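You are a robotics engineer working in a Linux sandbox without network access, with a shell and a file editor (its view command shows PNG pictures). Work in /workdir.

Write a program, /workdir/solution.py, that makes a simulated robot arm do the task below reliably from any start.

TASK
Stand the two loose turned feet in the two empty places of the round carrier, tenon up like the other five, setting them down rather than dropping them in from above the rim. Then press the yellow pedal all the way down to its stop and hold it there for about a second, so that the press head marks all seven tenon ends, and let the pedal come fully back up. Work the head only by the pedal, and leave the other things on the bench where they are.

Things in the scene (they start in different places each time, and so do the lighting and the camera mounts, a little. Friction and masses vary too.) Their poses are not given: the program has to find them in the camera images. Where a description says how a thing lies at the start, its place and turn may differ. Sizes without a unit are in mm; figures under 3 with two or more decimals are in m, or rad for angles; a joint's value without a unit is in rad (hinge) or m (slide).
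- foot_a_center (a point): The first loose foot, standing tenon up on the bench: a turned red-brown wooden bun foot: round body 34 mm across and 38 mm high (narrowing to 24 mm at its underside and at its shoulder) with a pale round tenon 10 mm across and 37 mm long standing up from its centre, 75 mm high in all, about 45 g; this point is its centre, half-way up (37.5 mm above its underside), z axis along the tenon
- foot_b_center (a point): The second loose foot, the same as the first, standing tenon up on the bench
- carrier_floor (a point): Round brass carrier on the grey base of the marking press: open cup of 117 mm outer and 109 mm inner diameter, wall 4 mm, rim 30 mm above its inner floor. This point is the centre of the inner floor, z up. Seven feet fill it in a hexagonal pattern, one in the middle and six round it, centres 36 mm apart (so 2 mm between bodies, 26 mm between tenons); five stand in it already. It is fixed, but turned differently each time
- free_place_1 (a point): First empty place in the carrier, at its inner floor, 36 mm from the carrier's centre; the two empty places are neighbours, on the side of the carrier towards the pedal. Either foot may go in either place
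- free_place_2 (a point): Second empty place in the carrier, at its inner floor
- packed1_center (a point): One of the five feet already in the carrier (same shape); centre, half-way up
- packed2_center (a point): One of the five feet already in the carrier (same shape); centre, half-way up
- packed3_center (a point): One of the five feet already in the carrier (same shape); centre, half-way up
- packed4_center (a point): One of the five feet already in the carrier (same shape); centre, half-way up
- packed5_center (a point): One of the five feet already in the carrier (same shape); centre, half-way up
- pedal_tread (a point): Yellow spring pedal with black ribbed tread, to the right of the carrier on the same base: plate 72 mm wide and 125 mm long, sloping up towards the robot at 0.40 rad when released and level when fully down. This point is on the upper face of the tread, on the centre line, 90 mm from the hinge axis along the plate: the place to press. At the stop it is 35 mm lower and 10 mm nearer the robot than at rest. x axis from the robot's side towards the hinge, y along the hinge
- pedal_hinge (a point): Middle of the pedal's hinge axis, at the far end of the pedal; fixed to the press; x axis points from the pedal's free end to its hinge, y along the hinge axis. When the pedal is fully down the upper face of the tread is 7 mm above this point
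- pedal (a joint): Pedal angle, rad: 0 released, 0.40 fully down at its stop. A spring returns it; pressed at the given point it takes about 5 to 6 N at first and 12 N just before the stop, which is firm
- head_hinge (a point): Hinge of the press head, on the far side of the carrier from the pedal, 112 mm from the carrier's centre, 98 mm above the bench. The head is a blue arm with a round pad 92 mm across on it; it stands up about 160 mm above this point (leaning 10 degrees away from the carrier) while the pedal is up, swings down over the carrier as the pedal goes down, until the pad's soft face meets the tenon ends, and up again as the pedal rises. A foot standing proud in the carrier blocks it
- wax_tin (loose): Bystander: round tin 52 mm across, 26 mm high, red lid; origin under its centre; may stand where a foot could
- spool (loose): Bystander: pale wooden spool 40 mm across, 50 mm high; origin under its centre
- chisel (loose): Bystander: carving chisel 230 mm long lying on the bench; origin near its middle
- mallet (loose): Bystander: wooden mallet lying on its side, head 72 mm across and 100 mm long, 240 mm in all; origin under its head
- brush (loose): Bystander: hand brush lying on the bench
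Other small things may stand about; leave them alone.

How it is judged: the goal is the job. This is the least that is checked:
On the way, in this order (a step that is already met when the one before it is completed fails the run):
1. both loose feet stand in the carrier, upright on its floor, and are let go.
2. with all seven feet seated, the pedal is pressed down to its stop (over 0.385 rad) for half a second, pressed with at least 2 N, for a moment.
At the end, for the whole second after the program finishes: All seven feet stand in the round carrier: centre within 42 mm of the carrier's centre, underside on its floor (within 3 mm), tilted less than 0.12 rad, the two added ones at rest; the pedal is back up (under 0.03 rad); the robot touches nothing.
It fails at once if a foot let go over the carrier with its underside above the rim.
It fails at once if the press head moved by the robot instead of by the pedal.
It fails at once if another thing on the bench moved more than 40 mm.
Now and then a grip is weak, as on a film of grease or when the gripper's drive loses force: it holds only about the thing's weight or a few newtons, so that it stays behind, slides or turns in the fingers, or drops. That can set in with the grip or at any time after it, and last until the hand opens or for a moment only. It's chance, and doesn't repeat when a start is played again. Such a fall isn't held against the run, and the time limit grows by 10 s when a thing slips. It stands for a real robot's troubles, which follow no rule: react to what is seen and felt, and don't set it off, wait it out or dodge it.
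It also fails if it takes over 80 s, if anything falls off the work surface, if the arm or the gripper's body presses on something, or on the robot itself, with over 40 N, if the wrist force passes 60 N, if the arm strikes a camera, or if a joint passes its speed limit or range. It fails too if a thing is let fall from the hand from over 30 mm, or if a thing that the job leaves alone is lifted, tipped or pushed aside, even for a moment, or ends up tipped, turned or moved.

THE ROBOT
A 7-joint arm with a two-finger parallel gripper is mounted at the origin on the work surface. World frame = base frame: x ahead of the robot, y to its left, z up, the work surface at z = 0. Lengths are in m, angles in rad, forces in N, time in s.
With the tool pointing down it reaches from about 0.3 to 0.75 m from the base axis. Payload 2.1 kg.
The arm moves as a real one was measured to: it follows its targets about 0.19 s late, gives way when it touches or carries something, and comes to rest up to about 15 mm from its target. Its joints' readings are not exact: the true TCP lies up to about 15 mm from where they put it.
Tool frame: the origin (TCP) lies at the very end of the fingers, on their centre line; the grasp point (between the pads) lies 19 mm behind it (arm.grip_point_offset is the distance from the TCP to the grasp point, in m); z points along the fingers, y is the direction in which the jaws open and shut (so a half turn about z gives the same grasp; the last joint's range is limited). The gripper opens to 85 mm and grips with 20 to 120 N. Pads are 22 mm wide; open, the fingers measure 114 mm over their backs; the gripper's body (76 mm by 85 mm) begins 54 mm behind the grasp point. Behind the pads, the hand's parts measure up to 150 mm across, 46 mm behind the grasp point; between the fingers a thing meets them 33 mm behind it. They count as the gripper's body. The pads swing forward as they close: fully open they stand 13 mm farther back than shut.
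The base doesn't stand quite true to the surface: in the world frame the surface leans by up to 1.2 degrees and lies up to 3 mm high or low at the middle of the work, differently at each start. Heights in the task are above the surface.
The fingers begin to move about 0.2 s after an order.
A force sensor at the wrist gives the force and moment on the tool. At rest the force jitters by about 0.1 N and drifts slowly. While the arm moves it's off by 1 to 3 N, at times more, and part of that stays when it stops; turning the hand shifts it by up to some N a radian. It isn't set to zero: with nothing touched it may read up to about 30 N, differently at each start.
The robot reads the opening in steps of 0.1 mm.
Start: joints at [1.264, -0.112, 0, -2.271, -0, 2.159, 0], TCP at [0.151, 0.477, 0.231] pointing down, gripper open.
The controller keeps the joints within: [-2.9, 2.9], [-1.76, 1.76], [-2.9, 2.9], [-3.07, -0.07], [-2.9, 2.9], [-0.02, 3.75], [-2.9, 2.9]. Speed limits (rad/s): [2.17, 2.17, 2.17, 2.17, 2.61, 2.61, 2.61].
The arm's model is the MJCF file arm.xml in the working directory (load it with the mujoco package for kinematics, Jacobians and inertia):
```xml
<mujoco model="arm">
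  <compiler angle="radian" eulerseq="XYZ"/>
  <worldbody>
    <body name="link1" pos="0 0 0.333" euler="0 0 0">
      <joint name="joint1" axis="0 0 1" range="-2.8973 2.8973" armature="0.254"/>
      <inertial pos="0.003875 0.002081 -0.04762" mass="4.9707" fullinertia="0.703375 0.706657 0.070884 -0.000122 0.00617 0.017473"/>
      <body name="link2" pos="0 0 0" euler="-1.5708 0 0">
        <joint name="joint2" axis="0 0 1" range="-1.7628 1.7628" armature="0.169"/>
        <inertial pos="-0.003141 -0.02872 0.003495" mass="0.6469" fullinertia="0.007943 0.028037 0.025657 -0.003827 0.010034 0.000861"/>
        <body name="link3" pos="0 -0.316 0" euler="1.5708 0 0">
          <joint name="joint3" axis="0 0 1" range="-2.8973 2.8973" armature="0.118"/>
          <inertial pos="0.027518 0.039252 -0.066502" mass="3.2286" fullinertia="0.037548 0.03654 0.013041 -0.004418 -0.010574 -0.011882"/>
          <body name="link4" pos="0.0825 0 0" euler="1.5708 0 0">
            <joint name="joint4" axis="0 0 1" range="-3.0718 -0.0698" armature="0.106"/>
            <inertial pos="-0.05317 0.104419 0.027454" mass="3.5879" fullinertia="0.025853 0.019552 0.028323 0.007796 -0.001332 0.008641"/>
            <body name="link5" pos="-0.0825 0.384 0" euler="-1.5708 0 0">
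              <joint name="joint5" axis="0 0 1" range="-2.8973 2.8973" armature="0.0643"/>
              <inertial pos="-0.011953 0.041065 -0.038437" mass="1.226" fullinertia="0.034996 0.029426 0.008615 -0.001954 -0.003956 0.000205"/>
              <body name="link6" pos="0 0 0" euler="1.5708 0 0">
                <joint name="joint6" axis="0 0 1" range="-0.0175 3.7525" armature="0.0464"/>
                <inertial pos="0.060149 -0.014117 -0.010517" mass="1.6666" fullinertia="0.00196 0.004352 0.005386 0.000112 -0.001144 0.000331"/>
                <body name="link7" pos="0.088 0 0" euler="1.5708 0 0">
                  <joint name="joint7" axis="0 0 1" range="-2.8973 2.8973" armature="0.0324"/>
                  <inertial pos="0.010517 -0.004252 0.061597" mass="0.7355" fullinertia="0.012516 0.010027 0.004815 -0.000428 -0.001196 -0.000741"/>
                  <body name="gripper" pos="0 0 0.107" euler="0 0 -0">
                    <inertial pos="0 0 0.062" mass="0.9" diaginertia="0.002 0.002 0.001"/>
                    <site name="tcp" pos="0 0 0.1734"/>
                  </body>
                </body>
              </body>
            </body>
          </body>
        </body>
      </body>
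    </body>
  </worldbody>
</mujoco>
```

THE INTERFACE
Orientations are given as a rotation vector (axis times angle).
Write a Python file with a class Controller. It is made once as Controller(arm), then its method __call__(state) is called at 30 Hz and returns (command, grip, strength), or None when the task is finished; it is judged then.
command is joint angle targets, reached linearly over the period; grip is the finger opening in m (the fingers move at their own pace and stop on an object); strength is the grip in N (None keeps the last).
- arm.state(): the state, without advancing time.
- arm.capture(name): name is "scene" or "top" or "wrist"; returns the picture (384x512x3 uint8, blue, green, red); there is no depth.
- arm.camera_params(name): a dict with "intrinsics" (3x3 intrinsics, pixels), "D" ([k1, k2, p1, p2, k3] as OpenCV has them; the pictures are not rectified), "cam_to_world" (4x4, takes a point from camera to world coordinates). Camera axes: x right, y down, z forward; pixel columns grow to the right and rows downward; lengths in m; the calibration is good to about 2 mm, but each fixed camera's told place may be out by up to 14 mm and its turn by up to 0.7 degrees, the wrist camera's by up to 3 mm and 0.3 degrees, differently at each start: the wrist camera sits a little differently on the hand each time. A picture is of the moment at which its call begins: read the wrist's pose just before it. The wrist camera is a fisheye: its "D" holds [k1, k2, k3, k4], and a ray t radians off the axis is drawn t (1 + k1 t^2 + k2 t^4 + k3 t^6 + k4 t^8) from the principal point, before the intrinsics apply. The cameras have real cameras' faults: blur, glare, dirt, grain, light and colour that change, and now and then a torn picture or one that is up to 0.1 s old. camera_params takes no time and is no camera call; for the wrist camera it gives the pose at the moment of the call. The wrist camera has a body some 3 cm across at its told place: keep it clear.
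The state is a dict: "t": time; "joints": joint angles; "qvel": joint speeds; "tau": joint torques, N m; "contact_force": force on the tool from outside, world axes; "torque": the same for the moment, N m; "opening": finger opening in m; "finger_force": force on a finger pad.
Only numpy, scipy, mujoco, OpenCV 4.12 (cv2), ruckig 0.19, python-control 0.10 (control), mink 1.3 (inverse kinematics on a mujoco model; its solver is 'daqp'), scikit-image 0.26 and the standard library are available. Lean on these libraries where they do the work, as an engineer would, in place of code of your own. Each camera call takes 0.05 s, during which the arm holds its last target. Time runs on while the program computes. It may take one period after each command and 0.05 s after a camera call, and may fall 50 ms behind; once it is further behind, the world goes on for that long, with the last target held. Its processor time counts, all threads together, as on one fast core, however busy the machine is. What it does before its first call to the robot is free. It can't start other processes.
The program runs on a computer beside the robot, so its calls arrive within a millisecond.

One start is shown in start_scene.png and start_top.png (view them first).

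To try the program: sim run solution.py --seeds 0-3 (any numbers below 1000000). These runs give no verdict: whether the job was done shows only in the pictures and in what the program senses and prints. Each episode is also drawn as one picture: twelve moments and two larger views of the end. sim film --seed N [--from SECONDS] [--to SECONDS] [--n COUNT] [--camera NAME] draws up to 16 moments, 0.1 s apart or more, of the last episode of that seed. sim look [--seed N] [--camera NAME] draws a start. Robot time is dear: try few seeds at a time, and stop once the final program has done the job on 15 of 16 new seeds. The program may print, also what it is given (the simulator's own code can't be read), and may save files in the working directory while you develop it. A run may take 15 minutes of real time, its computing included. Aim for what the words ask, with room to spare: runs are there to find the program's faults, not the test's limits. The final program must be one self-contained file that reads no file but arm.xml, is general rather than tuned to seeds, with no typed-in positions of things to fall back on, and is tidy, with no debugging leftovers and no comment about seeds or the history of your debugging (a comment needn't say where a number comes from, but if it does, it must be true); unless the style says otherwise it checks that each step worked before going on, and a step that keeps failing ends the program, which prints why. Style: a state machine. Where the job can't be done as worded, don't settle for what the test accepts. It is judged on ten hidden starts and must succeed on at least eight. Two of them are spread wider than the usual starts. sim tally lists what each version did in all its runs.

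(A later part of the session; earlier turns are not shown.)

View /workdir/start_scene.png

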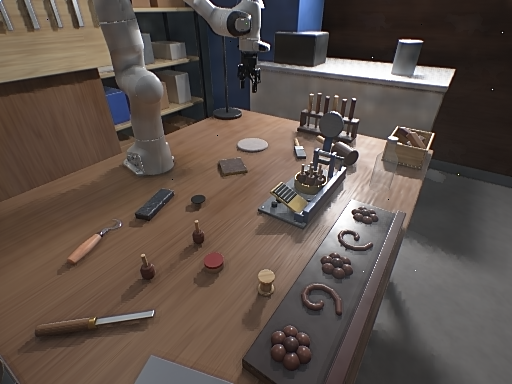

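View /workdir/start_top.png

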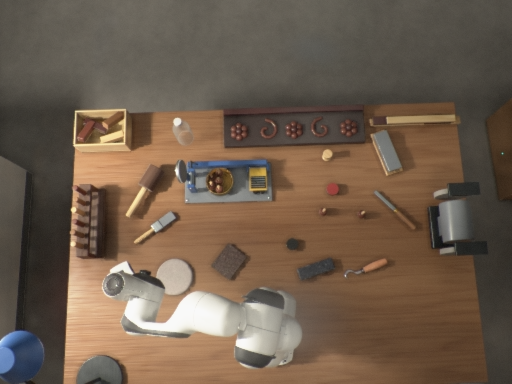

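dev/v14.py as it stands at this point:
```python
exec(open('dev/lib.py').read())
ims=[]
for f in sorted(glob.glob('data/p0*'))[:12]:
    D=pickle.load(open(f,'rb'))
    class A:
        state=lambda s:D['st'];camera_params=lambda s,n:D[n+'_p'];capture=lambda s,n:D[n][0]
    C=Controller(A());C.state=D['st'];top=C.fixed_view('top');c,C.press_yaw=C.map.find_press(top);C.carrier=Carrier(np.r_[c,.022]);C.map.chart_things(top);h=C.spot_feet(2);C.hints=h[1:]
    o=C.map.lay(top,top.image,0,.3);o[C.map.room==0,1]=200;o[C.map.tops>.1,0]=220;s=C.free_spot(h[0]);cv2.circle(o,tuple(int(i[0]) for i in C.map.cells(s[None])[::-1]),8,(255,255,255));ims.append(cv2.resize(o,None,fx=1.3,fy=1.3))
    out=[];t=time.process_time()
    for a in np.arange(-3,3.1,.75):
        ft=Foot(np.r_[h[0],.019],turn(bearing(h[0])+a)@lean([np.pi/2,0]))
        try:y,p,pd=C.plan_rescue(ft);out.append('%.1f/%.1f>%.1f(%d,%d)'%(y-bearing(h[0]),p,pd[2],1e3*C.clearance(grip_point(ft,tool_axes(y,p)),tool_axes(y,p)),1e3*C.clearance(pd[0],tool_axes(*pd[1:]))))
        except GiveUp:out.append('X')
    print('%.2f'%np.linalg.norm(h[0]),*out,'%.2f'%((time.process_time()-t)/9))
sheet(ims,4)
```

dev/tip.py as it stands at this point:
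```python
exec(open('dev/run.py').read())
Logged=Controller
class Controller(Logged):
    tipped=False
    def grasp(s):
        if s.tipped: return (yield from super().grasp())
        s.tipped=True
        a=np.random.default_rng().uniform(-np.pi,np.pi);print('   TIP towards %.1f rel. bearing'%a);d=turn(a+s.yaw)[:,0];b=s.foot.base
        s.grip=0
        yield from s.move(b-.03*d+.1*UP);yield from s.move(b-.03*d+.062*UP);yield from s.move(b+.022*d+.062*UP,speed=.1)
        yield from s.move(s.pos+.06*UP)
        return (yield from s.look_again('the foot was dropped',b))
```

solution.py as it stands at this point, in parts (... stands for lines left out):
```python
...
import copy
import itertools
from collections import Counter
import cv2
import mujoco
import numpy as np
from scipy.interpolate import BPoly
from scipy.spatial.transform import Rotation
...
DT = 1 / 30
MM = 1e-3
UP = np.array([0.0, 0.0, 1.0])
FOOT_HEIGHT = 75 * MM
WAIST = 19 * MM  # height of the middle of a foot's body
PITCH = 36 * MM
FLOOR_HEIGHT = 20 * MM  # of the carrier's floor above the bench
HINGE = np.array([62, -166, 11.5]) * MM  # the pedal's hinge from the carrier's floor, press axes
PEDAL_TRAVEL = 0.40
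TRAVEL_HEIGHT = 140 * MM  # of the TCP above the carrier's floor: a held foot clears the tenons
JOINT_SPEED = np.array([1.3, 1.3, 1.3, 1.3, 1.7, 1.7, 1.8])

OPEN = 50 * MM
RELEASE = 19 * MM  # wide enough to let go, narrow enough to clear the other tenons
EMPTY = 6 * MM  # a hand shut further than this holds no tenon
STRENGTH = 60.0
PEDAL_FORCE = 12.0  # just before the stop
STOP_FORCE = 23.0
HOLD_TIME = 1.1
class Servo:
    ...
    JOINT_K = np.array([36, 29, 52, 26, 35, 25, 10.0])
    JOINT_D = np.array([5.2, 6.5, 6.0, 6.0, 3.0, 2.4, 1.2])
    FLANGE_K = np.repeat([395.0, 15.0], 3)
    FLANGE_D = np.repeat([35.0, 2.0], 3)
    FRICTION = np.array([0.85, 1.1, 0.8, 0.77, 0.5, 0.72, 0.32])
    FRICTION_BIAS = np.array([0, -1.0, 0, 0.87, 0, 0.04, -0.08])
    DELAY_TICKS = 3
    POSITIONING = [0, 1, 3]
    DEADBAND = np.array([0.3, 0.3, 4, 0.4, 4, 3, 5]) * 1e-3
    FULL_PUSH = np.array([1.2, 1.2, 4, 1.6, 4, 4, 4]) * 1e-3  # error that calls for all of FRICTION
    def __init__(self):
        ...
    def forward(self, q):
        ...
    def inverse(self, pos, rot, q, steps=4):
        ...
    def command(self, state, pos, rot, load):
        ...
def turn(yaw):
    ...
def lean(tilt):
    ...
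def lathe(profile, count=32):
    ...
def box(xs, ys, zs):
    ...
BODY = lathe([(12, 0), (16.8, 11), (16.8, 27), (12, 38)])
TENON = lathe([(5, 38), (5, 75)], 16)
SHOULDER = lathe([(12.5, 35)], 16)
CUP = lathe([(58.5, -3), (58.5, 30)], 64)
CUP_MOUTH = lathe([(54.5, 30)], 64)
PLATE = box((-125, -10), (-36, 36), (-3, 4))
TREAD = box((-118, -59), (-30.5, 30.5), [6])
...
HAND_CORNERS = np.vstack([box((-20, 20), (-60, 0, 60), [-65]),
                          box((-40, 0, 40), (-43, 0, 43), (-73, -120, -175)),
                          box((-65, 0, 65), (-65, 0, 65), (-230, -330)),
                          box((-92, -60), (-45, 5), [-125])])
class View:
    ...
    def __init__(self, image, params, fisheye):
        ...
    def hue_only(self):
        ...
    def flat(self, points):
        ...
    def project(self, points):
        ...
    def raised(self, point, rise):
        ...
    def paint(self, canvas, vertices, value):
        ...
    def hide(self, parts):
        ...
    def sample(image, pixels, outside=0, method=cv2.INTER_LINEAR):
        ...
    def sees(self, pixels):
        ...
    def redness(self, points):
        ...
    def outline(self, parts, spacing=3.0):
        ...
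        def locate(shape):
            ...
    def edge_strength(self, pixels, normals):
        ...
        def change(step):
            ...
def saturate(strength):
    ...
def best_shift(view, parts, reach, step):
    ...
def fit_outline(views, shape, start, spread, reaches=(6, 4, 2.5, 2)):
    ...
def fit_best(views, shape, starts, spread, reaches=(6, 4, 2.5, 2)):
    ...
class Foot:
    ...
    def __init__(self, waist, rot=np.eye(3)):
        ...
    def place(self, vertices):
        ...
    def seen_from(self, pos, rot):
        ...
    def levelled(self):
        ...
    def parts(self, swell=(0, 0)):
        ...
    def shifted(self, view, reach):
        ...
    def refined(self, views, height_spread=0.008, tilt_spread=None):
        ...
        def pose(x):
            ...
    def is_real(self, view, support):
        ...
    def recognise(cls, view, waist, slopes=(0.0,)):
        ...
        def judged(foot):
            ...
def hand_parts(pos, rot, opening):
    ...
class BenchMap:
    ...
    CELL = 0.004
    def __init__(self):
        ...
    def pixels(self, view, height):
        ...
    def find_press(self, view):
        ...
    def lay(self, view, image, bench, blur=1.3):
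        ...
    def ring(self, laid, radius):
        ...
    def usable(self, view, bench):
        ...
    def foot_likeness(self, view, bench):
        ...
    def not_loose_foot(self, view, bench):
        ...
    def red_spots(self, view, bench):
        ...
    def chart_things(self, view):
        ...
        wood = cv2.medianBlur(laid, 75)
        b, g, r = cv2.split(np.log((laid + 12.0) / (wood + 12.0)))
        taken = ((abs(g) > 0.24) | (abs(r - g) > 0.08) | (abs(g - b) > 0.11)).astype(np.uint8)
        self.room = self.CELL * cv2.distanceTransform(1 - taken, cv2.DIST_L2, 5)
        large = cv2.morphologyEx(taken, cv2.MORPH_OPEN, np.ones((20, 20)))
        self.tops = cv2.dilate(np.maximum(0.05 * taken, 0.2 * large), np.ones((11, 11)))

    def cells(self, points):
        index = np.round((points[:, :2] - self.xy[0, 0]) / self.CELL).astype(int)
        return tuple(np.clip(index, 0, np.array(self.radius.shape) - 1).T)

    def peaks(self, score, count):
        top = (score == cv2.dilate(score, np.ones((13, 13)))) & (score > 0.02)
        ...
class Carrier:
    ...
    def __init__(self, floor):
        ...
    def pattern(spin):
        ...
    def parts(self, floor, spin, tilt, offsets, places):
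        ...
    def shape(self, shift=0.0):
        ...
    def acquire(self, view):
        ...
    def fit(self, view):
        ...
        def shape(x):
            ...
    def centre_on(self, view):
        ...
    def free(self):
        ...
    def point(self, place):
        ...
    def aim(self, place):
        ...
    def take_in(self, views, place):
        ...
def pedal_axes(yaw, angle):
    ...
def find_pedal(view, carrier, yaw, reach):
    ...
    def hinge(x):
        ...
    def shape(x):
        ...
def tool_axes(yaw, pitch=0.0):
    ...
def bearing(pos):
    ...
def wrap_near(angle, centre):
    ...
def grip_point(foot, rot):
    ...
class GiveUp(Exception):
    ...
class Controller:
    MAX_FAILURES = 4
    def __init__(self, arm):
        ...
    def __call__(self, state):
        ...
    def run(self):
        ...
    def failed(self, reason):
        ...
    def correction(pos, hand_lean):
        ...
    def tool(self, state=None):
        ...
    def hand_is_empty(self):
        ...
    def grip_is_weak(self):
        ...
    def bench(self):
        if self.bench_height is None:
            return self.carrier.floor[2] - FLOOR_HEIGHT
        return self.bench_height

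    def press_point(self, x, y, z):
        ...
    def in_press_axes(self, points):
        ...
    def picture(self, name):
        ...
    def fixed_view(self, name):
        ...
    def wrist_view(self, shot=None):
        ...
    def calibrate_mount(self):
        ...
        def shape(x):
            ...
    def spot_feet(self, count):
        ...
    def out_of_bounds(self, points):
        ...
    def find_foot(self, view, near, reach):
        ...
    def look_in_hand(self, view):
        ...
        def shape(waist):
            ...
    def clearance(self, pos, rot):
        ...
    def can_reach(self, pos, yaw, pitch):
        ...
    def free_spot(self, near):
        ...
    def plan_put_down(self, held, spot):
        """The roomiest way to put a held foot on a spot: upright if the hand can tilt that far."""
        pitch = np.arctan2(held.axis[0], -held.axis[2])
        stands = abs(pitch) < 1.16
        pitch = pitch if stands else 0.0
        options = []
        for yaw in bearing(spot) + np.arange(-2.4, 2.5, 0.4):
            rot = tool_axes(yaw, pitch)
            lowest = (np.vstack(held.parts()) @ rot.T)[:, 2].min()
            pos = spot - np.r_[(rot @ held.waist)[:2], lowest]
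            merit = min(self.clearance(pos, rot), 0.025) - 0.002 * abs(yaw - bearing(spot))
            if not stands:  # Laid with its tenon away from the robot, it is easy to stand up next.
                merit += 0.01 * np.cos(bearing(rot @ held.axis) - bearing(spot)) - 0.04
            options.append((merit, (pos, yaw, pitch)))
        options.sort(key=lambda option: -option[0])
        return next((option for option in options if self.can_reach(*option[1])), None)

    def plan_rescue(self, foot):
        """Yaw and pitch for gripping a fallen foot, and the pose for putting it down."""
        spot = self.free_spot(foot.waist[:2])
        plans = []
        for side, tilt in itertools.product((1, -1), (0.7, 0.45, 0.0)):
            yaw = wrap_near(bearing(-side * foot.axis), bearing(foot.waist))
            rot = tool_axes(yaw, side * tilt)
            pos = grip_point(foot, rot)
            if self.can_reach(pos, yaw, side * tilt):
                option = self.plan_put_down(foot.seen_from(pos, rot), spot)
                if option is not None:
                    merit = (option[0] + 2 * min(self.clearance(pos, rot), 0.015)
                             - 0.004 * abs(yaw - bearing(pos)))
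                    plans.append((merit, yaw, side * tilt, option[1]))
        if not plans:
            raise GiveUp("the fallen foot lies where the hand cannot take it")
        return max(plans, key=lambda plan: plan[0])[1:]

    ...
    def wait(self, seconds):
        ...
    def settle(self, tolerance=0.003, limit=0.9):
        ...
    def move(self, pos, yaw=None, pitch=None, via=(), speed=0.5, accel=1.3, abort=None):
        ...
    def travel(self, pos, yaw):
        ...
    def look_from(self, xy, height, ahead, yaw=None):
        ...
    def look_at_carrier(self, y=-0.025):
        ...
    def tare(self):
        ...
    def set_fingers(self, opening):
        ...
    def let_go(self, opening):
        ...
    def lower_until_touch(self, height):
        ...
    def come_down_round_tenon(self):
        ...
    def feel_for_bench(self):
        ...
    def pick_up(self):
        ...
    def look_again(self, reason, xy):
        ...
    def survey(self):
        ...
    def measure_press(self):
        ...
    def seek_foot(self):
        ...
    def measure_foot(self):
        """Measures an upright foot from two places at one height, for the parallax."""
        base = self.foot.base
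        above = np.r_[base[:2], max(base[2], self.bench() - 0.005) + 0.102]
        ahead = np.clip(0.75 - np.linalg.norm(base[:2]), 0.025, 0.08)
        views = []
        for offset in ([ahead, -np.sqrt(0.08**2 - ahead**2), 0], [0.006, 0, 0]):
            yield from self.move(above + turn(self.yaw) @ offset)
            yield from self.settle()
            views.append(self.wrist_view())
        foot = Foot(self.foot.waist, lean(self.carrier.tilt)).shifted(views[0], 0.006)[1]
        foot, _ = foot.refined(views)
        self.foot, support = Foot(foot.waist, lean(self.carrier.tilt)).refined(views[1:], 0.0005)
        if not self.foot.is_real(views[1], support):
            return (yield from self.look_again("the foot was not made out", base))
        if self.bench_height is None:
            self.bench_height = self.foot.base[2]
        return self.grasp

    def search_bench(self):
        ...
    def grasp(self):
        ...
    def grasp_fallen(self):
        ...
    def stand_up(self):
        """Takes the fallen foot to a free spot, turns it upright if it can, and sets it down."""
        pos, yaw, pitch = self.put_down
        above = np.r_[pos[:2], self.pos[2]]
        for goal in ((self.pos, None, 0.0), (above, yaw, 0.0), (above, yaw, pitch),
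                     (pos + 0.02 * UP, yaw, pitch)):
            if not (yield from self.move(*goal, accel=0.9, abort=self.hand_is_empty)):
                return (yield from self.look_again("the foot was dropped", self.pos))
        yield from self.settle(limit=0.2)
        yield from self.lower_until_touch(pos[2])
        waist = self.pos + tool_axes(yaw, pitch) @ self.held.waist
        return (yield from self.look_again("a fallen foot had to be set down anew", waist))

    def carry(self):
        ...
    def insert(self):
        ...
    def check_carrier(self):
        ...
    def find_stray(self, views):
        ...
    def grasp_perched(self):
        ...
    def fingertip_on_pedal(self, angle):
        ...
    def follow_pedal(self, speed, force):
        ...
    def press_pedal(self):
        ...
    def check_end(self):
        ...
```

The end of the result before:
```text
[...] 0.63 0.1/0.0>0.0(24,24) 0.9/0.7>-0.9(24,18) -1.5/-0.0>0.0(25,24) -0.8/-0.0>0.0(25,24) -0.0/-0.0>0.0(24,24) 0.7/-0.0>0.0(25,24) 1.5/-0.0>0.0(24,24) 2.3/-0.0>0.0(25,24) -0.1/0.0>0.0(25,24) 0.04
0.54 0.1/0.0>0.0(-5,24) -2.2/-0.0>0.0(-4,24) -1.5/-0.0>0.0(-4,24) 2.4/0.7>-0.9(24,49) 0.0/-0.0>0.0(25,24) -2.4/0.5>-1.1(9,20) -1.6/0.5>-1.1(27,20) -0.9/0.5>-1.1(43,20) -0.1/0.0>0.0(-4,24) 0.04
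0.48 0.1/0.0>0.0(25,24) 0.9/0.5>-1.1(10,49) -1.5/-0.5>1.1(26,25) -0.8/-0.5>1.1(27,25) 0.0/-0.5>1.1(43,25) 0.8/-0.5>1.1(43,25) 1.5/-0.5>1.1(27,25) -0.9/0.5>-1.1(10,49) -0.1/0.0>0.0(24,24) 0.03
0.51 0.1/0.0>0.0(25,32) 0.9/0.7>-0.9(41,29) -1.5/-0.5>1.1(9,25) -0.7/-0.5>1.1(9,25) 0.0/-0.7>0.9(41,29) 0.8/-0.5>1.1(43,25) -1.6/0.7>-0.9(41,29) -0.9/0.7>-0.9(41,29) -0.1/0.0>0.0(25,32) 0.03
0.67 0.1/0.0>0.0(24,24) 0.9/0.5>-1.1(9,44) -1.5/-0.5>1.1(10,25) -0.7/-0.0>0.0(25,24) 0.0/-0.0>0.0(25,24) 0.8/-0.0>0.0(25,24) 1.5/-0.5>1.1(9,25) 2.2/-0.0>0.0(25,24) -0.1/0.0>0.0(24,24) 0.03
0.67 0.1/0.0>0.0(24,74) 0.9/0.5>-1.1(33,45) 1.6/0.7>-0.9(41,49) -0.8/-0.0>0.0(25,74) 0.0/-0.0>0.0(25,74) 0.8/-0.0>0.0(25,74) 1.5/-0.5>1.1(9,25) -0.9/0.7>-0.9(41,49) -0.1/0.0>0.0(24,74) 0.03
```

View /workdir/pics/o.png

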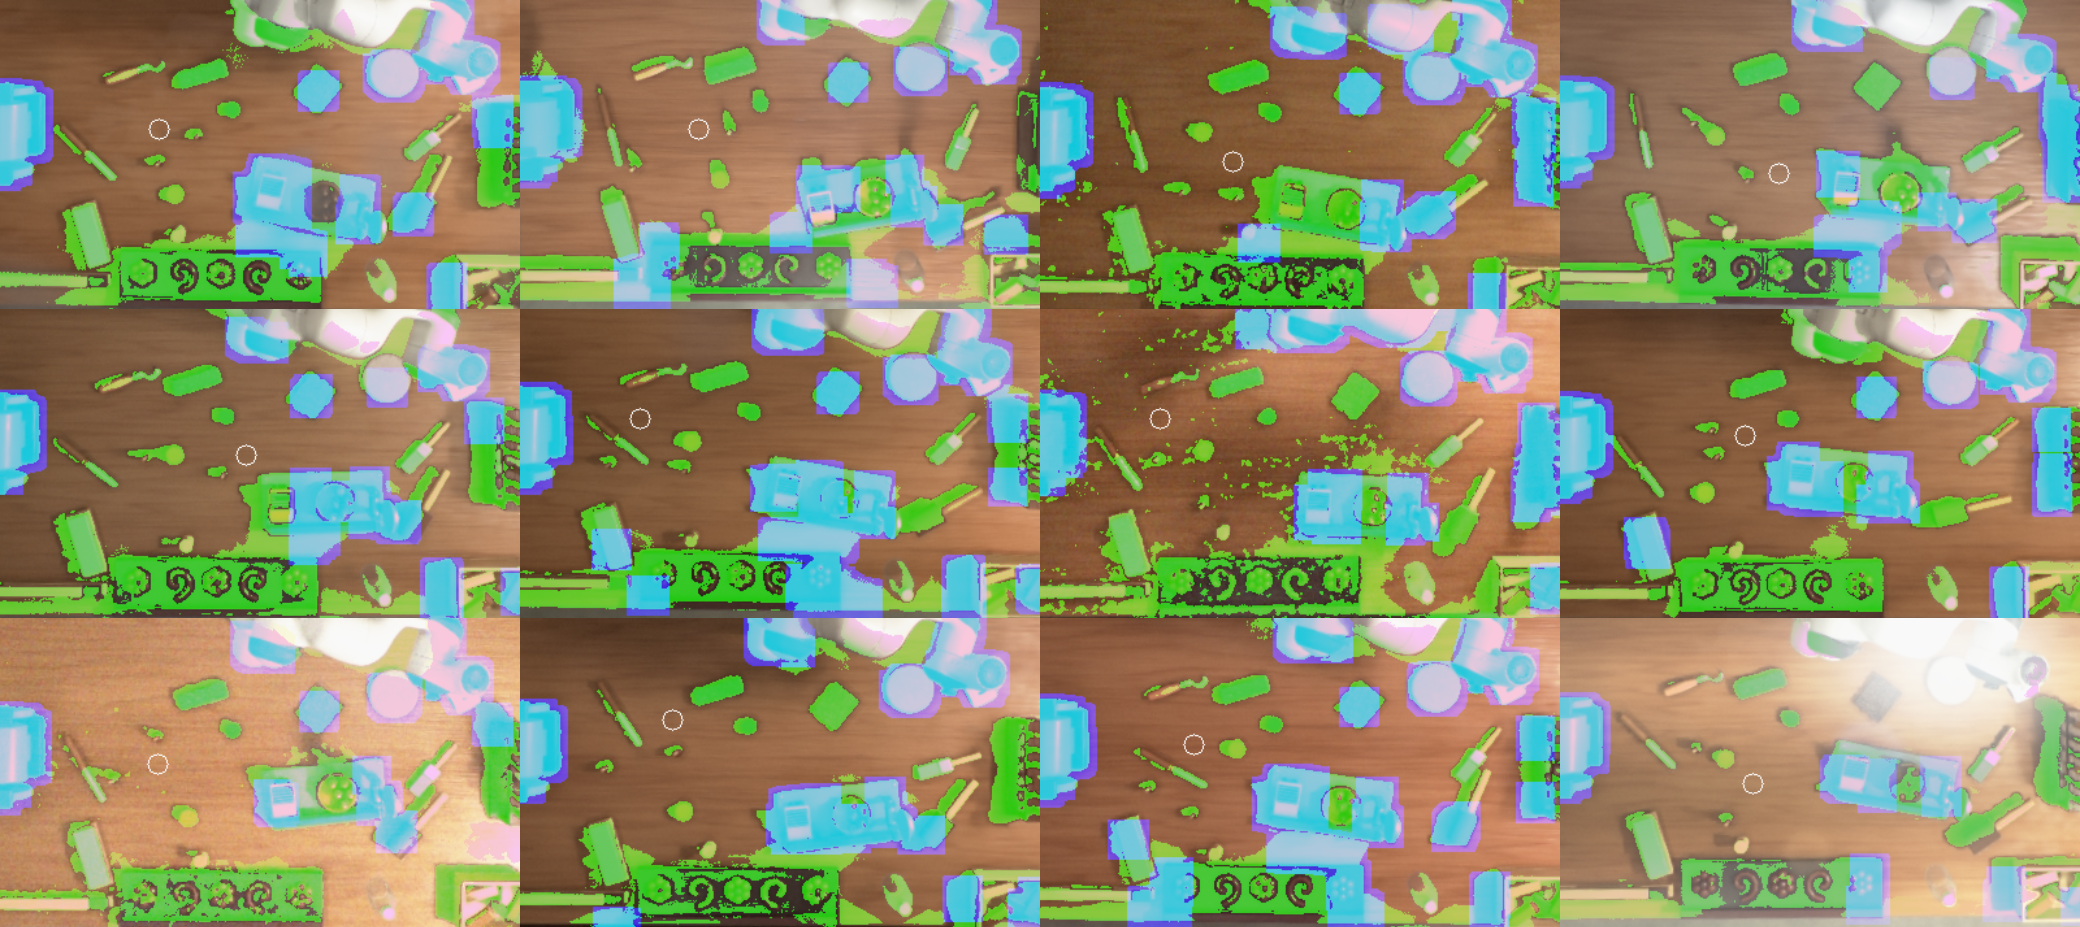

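```bash
cd /workdir; python - <<'E'
exec(open('dev/ed.py').read());e=Ed()
e.span('        """The roomiest way to put','        options = []','''        """The roomiest way to stand a held foot on a spot. A little lean will right itself."""
        upright = np.arctan2(held.axis[0], -held.axis[2])
        pitch = np.clip(upright, -MAX_PITCH, MAX_PITCH)
''')
e.span("            merit = min(self.clearance(pos, rot), 0.025)","            options.append",'''            merit = (min(self.clearance(pos, rot), 0.02) - 0.002 * abs(yaw - bearing(spot))
                     - 0.08 * abs(upright - pitch))
''')
e.rep("(0.7, 0.45, 0.0)","(0.7, 0.45, 0.25, 0.0)")
e.rep("2 * min(self.clearance(pos, rot), 0.015)","2 * min(self.clearance(pos, rot), 0.01)")
e.rep("JOINT_SPEED =","MAX_PITCH = 1.2  # of the hand, when it stands a fallen foot up\nJOINT_SPEED =")
e.rep("    def cells(",'''    def forget(self, xy):
        """Takes a foot that is being moved off the chart."""
        self.tops[np.linalg.norm(self.xy - xy, axis=2) < 0.05] = 0

    def cells(''')
e.rep("        if self.bench_height is None:\n            self.bench_height =","        self.map.forget(self.foot.base[:2])\n        if self.bench_height is None:\n            self.bench_height =")
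e.rep("turns it upright if it can, and","turns it upright and")
e.rep('''        waist = self.pos + tool_axes(yaw, pitch) @ self.held.waist
        return (yield from self.look_again("a fallen foot had to be set down anew", waist))''','''        base = self.pos + tool_axes(yaw, pitch) @ self.held.base
        return (yield from self.look_again("a fallen foot had to be stood up", base))''')
e.save()
e=Ed('dev/v14.py');e.rep("C.hints=h[1:]","C.hints=h[1:];C.map.forget(h[0])");e.save()
e=Ed('dev/tip.py');e.rep("a=np.random.default_rng().uniform(-np.pi,np.pi)","a=[3.1,1.5,0.,-2.][int(s.foot.base[0]*1e4)%4]");e.save()
E
python dev/v14.py; sim run dev/tip.py --seeds 8-11
```

```text
0.57 0.1/0.0>-1.2(3,27) 0.9/0.7>-0.9(41,68) 1.6/0.7>-0.9(41,68) -0.8/-0.5>1.1(26,25) -0.0/-0.5>1.1(9,25) 0.7/-0.5>1.1(9,25) -1.6/0.5>-1.1(9,20) -0.9/0.0>-1.2(3,27) -0.1/0.0>-1.2(55,27) 0.04
0.41 0.1/0.0>-1.2(25,27) 0.9/0.5>-1.1(9,20) 1.6/0.7>-0.9(41,29) -0.8/-0.5>1.1(10,25) 0.0/-0.5>1.1(9,25) 0.8/-0.5>1.1(9,25) -1.6/0.7>-0.9(24,29) -0.9/0.5>-1.1(9,20) -0.1/0.0>-1.2(25,27) 0.05
0.62 0.1/0.0>-1.2(24,11) -2.2/-0.7>0.9(41,29) 1.6/0.2>-1.2(18,11) 2.4/0.5>-1.1(10,14) 0.0/-0.0>1.2(25,-17) 0.8/-0.0>1.2(25,-17) -1.6/0.2>-1.2(13,11) -0.9/0.2>-1.2(13,11) -0.1/0.0>-1.2(25,11) 0.06
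0.58 0.1/0.0>-1.2(24,27) 0.9/0.5>-1.1(33,45) -1.5/-0.5>1.1(9,25) -0.8/-0.5>1.1(43,25) 0.0/-0.5>1.1(43,25) 0.8/-0.5>1.1(59,25) -1.6/0.7>-0.9(22,68) -0.9/0.7>-0.9(41,68) -0.1/0.0>-1.2(25,27) 0.07
0.51 0.1/0.0>-1.2(25,27) 0.9/0.5>-1.1(9,44) -1.5/-0.5>1.1(9,25) -0.8/-0.5>1.1(43,25) -0.0/-0.7>0.9(24,62) 0.7/-0.5>1.1(9,25) 1.5/-0.5>1.1(9,25) -0.9/0.7>-0.9(21,18) -0.1/0.0>-1.2(75,27) 0.04
0.69 0.1/0.2>-1.2(18,11) 0.9/0.5>-1.1(9,20) 1.6/0.2>-1.2(16,11) -0.7/-0.0>1.2(25,-35) 0.0/-0.0>1.2(33,-35) -2.4/0.2>-1.2(58,11) -1.6/0.5>-1.1(10,20) -0.9/0.5>-1.1(9,20) -0.1/0.2>-1.2(18,11) 0.06
0.63 0.1/0.0>-1.2(24,9) 0.9/0.7>-0.9(24,49) 1.6/0.2>-1.2(18,11) -0.8/-0.5>1.1(9,0) -0.0/-0.5>1.1(9,0) 0.7/-0.5>1.1(10,0) -1.6/0.2>-1.2(18,11) -0.9/0.2>-1.2(18,11) -0.1/0.0>-1.2(25,9) 0.04
0.54 0.1/0.0>-1.2(-5,27) 0.9/0.2>-1.2(-11,17) 1.6/0.2>-1.2(-11,17) 2.4/0.7>-0.9(24,29) 0.0/-0.7>0.9(-8,12) -2.4/0.5>-1.1(9,20) -1.6/0.5>-1.1(51,20) -0.9/0.5>-1.1(43,20) -0.1/0.0>-1.2(-4,27) 0.07
0.48 0.1/0.0>-1.2(33,27) 0.9/0.5>-1.1(10,49) -1.5/-0.5>1.1(26,20) -0.8/-0.5>1.1(43,20) 0.0/-0.5>1.1(43,20) 0.8/-0.5>1.1(59,20) 1.5/-0.5>1.1(59,20) -0.9/0.5>-1.1(10,49) -0.1/0.0>-1.2(75,27) 0.07
0.51 0.1/0.0>-1.2(75,44) 0.9/0.7>-0.9(41,49) 1.6/0.5>-1.1(9,20) -0.7/-0.5>1.1(9,25) 0.0/-0.7>0.9(41,29) 0.8/-0.5>1.1(43,25) -1.6/0.7>-0.9(41,49) -0.9/0.7>-0.9(41,49) -0.1/0.0>-1.2(75,44) 0.04
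0.67 0.1/0.0>-1.2(24,27) 0.9/0.5>-1.1(9,44) -1.5/-0.5>1.1(10,25) -0.7/-0.2>1.2(16,15) 0.0/-0.2>1.2(16,15) 0.8/-0.2>1.2(16,15) 1.5/-0.5>1.1(9,25) -0.9/0.2>-1.2(18,28) -0.1/0.0>-1.2(24,27) 0.04
0.67 0.1/0.0>-1.2(75,27) 0.9/0.5>-1.1(33,45) 1.6/0.7>-0.9(41,68) -0.8/-0.2>1.2(68,15) 0.0/-0.2>1.2(18,15) 0.8/-0.2>1.2(18,15) 1.5/-0.5>1.1(9,25) -0.9/0.7>-0.9(41,68) -0.1/0.0>-1.2(75,27) 0.06
seed 8: ran (78.76 s, 1.72 s of it while the program computed)
  peaks (forces smoothed over 0.04 s; joint_speed as a share of its limit): {'wrist_N': 23.56, 'joint_speed': 0.68}
  printed:
    data/r_1799224614169.pk
      0.0 s  survey
      4.3 s  measure_press
      5.6 s  seek_foot
      8.5 s  measure_foot
     10.3 s  grasp
       TIP towards 1.5 rel. bearing
             the foot was dropped
     13.2 s  seek_foot
     14.0 s  grasp_fallen
               touch short -4.1 shift [0.41 0.22] held None open 24.0
     22.5 s  stand_up
               touch short -9.5 shift [ 0.62 -0.1 ] held [43.86  0.01 29.58] open 7.7
             a fallen foot had to be stood up
     31.2 s  seek_foot
     35.0 s  measure_foot
     36.8 s  grasp
     39.8 s  carry
     42.7 s  insert
               touch short 0.4 shift [1.17 0.9 ] held [ 0.35 -0.13 50.54] open 7.7
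     46.0 s  check_carrier
     47.2 s  seek_foot
     51.5 s  measure_foot
     53.5 s  grasp
     56.4 s  carry
     64.1 s  insert
               touch short -1.6 shift [1.38 0.98] held [-0.26 -0.09 50.65] open 7.9
     67.6 s  check_carrier
     69.0 s  press_pedal
     75.4 s  check_end
    Done: seven feet in the carrier, pedal pressed and back up.
    pedal stop err 2.5 floor [607.12 225.32  21.42] lean [1.32 0.83 0.  ] mount [ 2.12 -0.43 -1.3 ]
seed 9: ran (79.73 s, 1.71 s of it while the program computed)
  peaks (forces smoothed over 0.04 s; joint_speed as a share of its limit): {'wrist_N': 23.17, 'joint_speed': 0.68}
  printed:
    data/r_1799224614350.pk
      0.0 s  survey
      3.8 s  measure_press
      4.9 s  seek_foot
      8.8 s  measure_foot
     10.7 s  grasp
       TIP towards 0.0 rel. bearing
             the foot was dropped
     13.7 s  seek_foot
     14.3 s  grasp_fallen
               touch short 10.6 shift [ 3.07 -2.4 ] held None open 24.0
     20.9 s  stand_up
               touch short -7.1 shift [ 0.64 -0.77] held [-57.15  -0.03  -7.44] open 7.0
             a fallen foot had to be stood up
     28.4 s  seek_foot
     32.6 s  measure_foot
     34.4 s  grasp
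     37.3 s  carry
     42.4 s  insert
               touch short 0.6 shift [0.62 0.76] held [-0.01  0.02 50.54] open 7.7
     45.6 s  check_carrier
     46.8 s  seek_foot
     49.5 s  measure_foot
     51.4 s  grasp
               touch short -11.6 shift [ 1.07 -0.51] held [-0.39  0.08 50.39] open 9.8
             the grip on the foot failed
     56.4 s  seek_foot
     57.8 s  measure_foot
     59.6 s  grasp
     62.5 s  carry
     66.2 s  insert
               touch short -0.8 shift [1.29 1.03] held [-0.04  0.07 50.16] open 7.9
     69.6 s  check_carrier
     70.9 s  press_pedal
     77.1 s  check_end
    Done: seven feet in the carrier, pedal pressed and back up.
    pedal stop err 2.4 floor [525.26 230.53  20.94] lean [1.55 0.76 0.  ] mount [ 1.38 -2.66 -1.63]
seed 10: ran (73.8 s, 1.5 s of it while the program computed)
  peaks (forces smoothed over 0.04 s; joint_speed as a share of its limit): {'wrist_N': 23.14, 'joint_speed': 0.68}
  printed:
    data/r_1799224614352.pk
      0.0 s  survey
      3.7 s  measure_press
      4.9 s  seek_foot
      7.3 s  measure_foot
      9.2 s  grasp
       TIP towards 3.1 rel. bearing
             the foot was dropped
     12.1 s  seek_foot
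     12.9 s  grasp_fallen
               touch short 5.4 shift [1.1  0.07] held None open 24.0
     19.4 s  stand_up
               touch short -3.5 shift [ 0.28 -0.65] held [56.88  0.02 -7.16] open 7.1
             a fallen foot had to be stood up
     26.3 s  seek_foot
     30.9 s  measure_foot
     32.6 s  grasp
     35.5 s  carry
     38.8 s  insert
               touch short -0.6 shift [0.87 0.48] held [-1.01 -0.06 50.51] open 7.9
     42.0 s  check_carrier
     43.2 s  seek_foot
     46.5 s  measure_foot
     48.5 s  grasp
     51.4 s  carry
     59.4 s  insert
               touch short -1.9 shift [1.45 0.73] held [-0.83 -0.14 50.38] open 7.9
     62.9 s  check_carrier
     64.2 s  press_pedal
     70.7 s  check_end
    Done: seven feet in the carrier, pedal pressed and back up.
    pedal stop err 3.9 floor [583.77 111.21  23.3 ] lean [1.14 0.88 0.  ] mount [3.17 0.39 0.42]
seed 11: ran (87.63 s, 2.08 s of it while the program computed)
  peaks (forces smoothed over 0.04 s; joint_speed as a share of its limit): {'wrist_N': 23.57, 'joint_speed': 0.68}
  printed:
    data/r_1799224614295.pk
      0.0 s  survey
      3.2 s  measure_press
      4.6 s  seek_foot
      7.6 s  measure_foot
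      9.5 s  grasp
       TIP towards 1.5 rel. bearing
             the foot was dropped
     12.5 s  seek_foot
     13.3 s  grasp_fallen
               touch short 2.3 shift [0.47 0.27] held None open 24.0
     21.1 s  stand_up
               touch short -7.8 shift [0.87 0.06] held [51.69  0.02 17.28] open 7.5
             a fallen foot had to be stood up
     30.1 s  seek_foot
     34.2 s  measure_foot
     36.1 s  grasp
               touch short 26.0 shift [ 1.63 -0.99] held [ 1.21  0.01 50.45] open 0.0
             the grip on the foot failed
     39.5 s  seek_foot
     40.7 s  measure_foot
     42.5 s  grasp
     45.4 s  carry
     49.8 s  insert
               touch short -0.5 shift [1.34 0.84] held [ 1.34 -0.01 50.4 ] open 7.9
     53.2 s  check_carrier
     54.5 s  seek_foot
     57.5 s  measure_foot
     59.5 s  grasp
     62.4 s  carry
     68.5 s  insert
               touch short 15.0 shift [3.72 2.16] held [ 1.54 -0.02 38.77] open 7.6
             the foot did not go down to the floor
               touch short 14.9 shift [3.58 2.04] held [ 1.65 -0.02 39.05] open 7.5
     75.3 s  check_carrier
     77.6 s  press_pedal
     84.5 s  check_end
    Done: seven feet in the carrier, pedal pressed and back up.
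    pedal stop err 0.6 floor [533.12 261.66  17.05] lean [0.44 1.32 0.  ] mount [ 3.7  -2.27  0.06]
seed 8 drawn, picture: /workdir/pics/film_34_8.png
seed 9 drawn, picture: /workdir/pics/film_34_9.png
seed 10 drawn, picture: /workdir/pics/film_34_10.png
seed 11 drawn, picture: /workdir/pics/film_34_11.png
4 run
```

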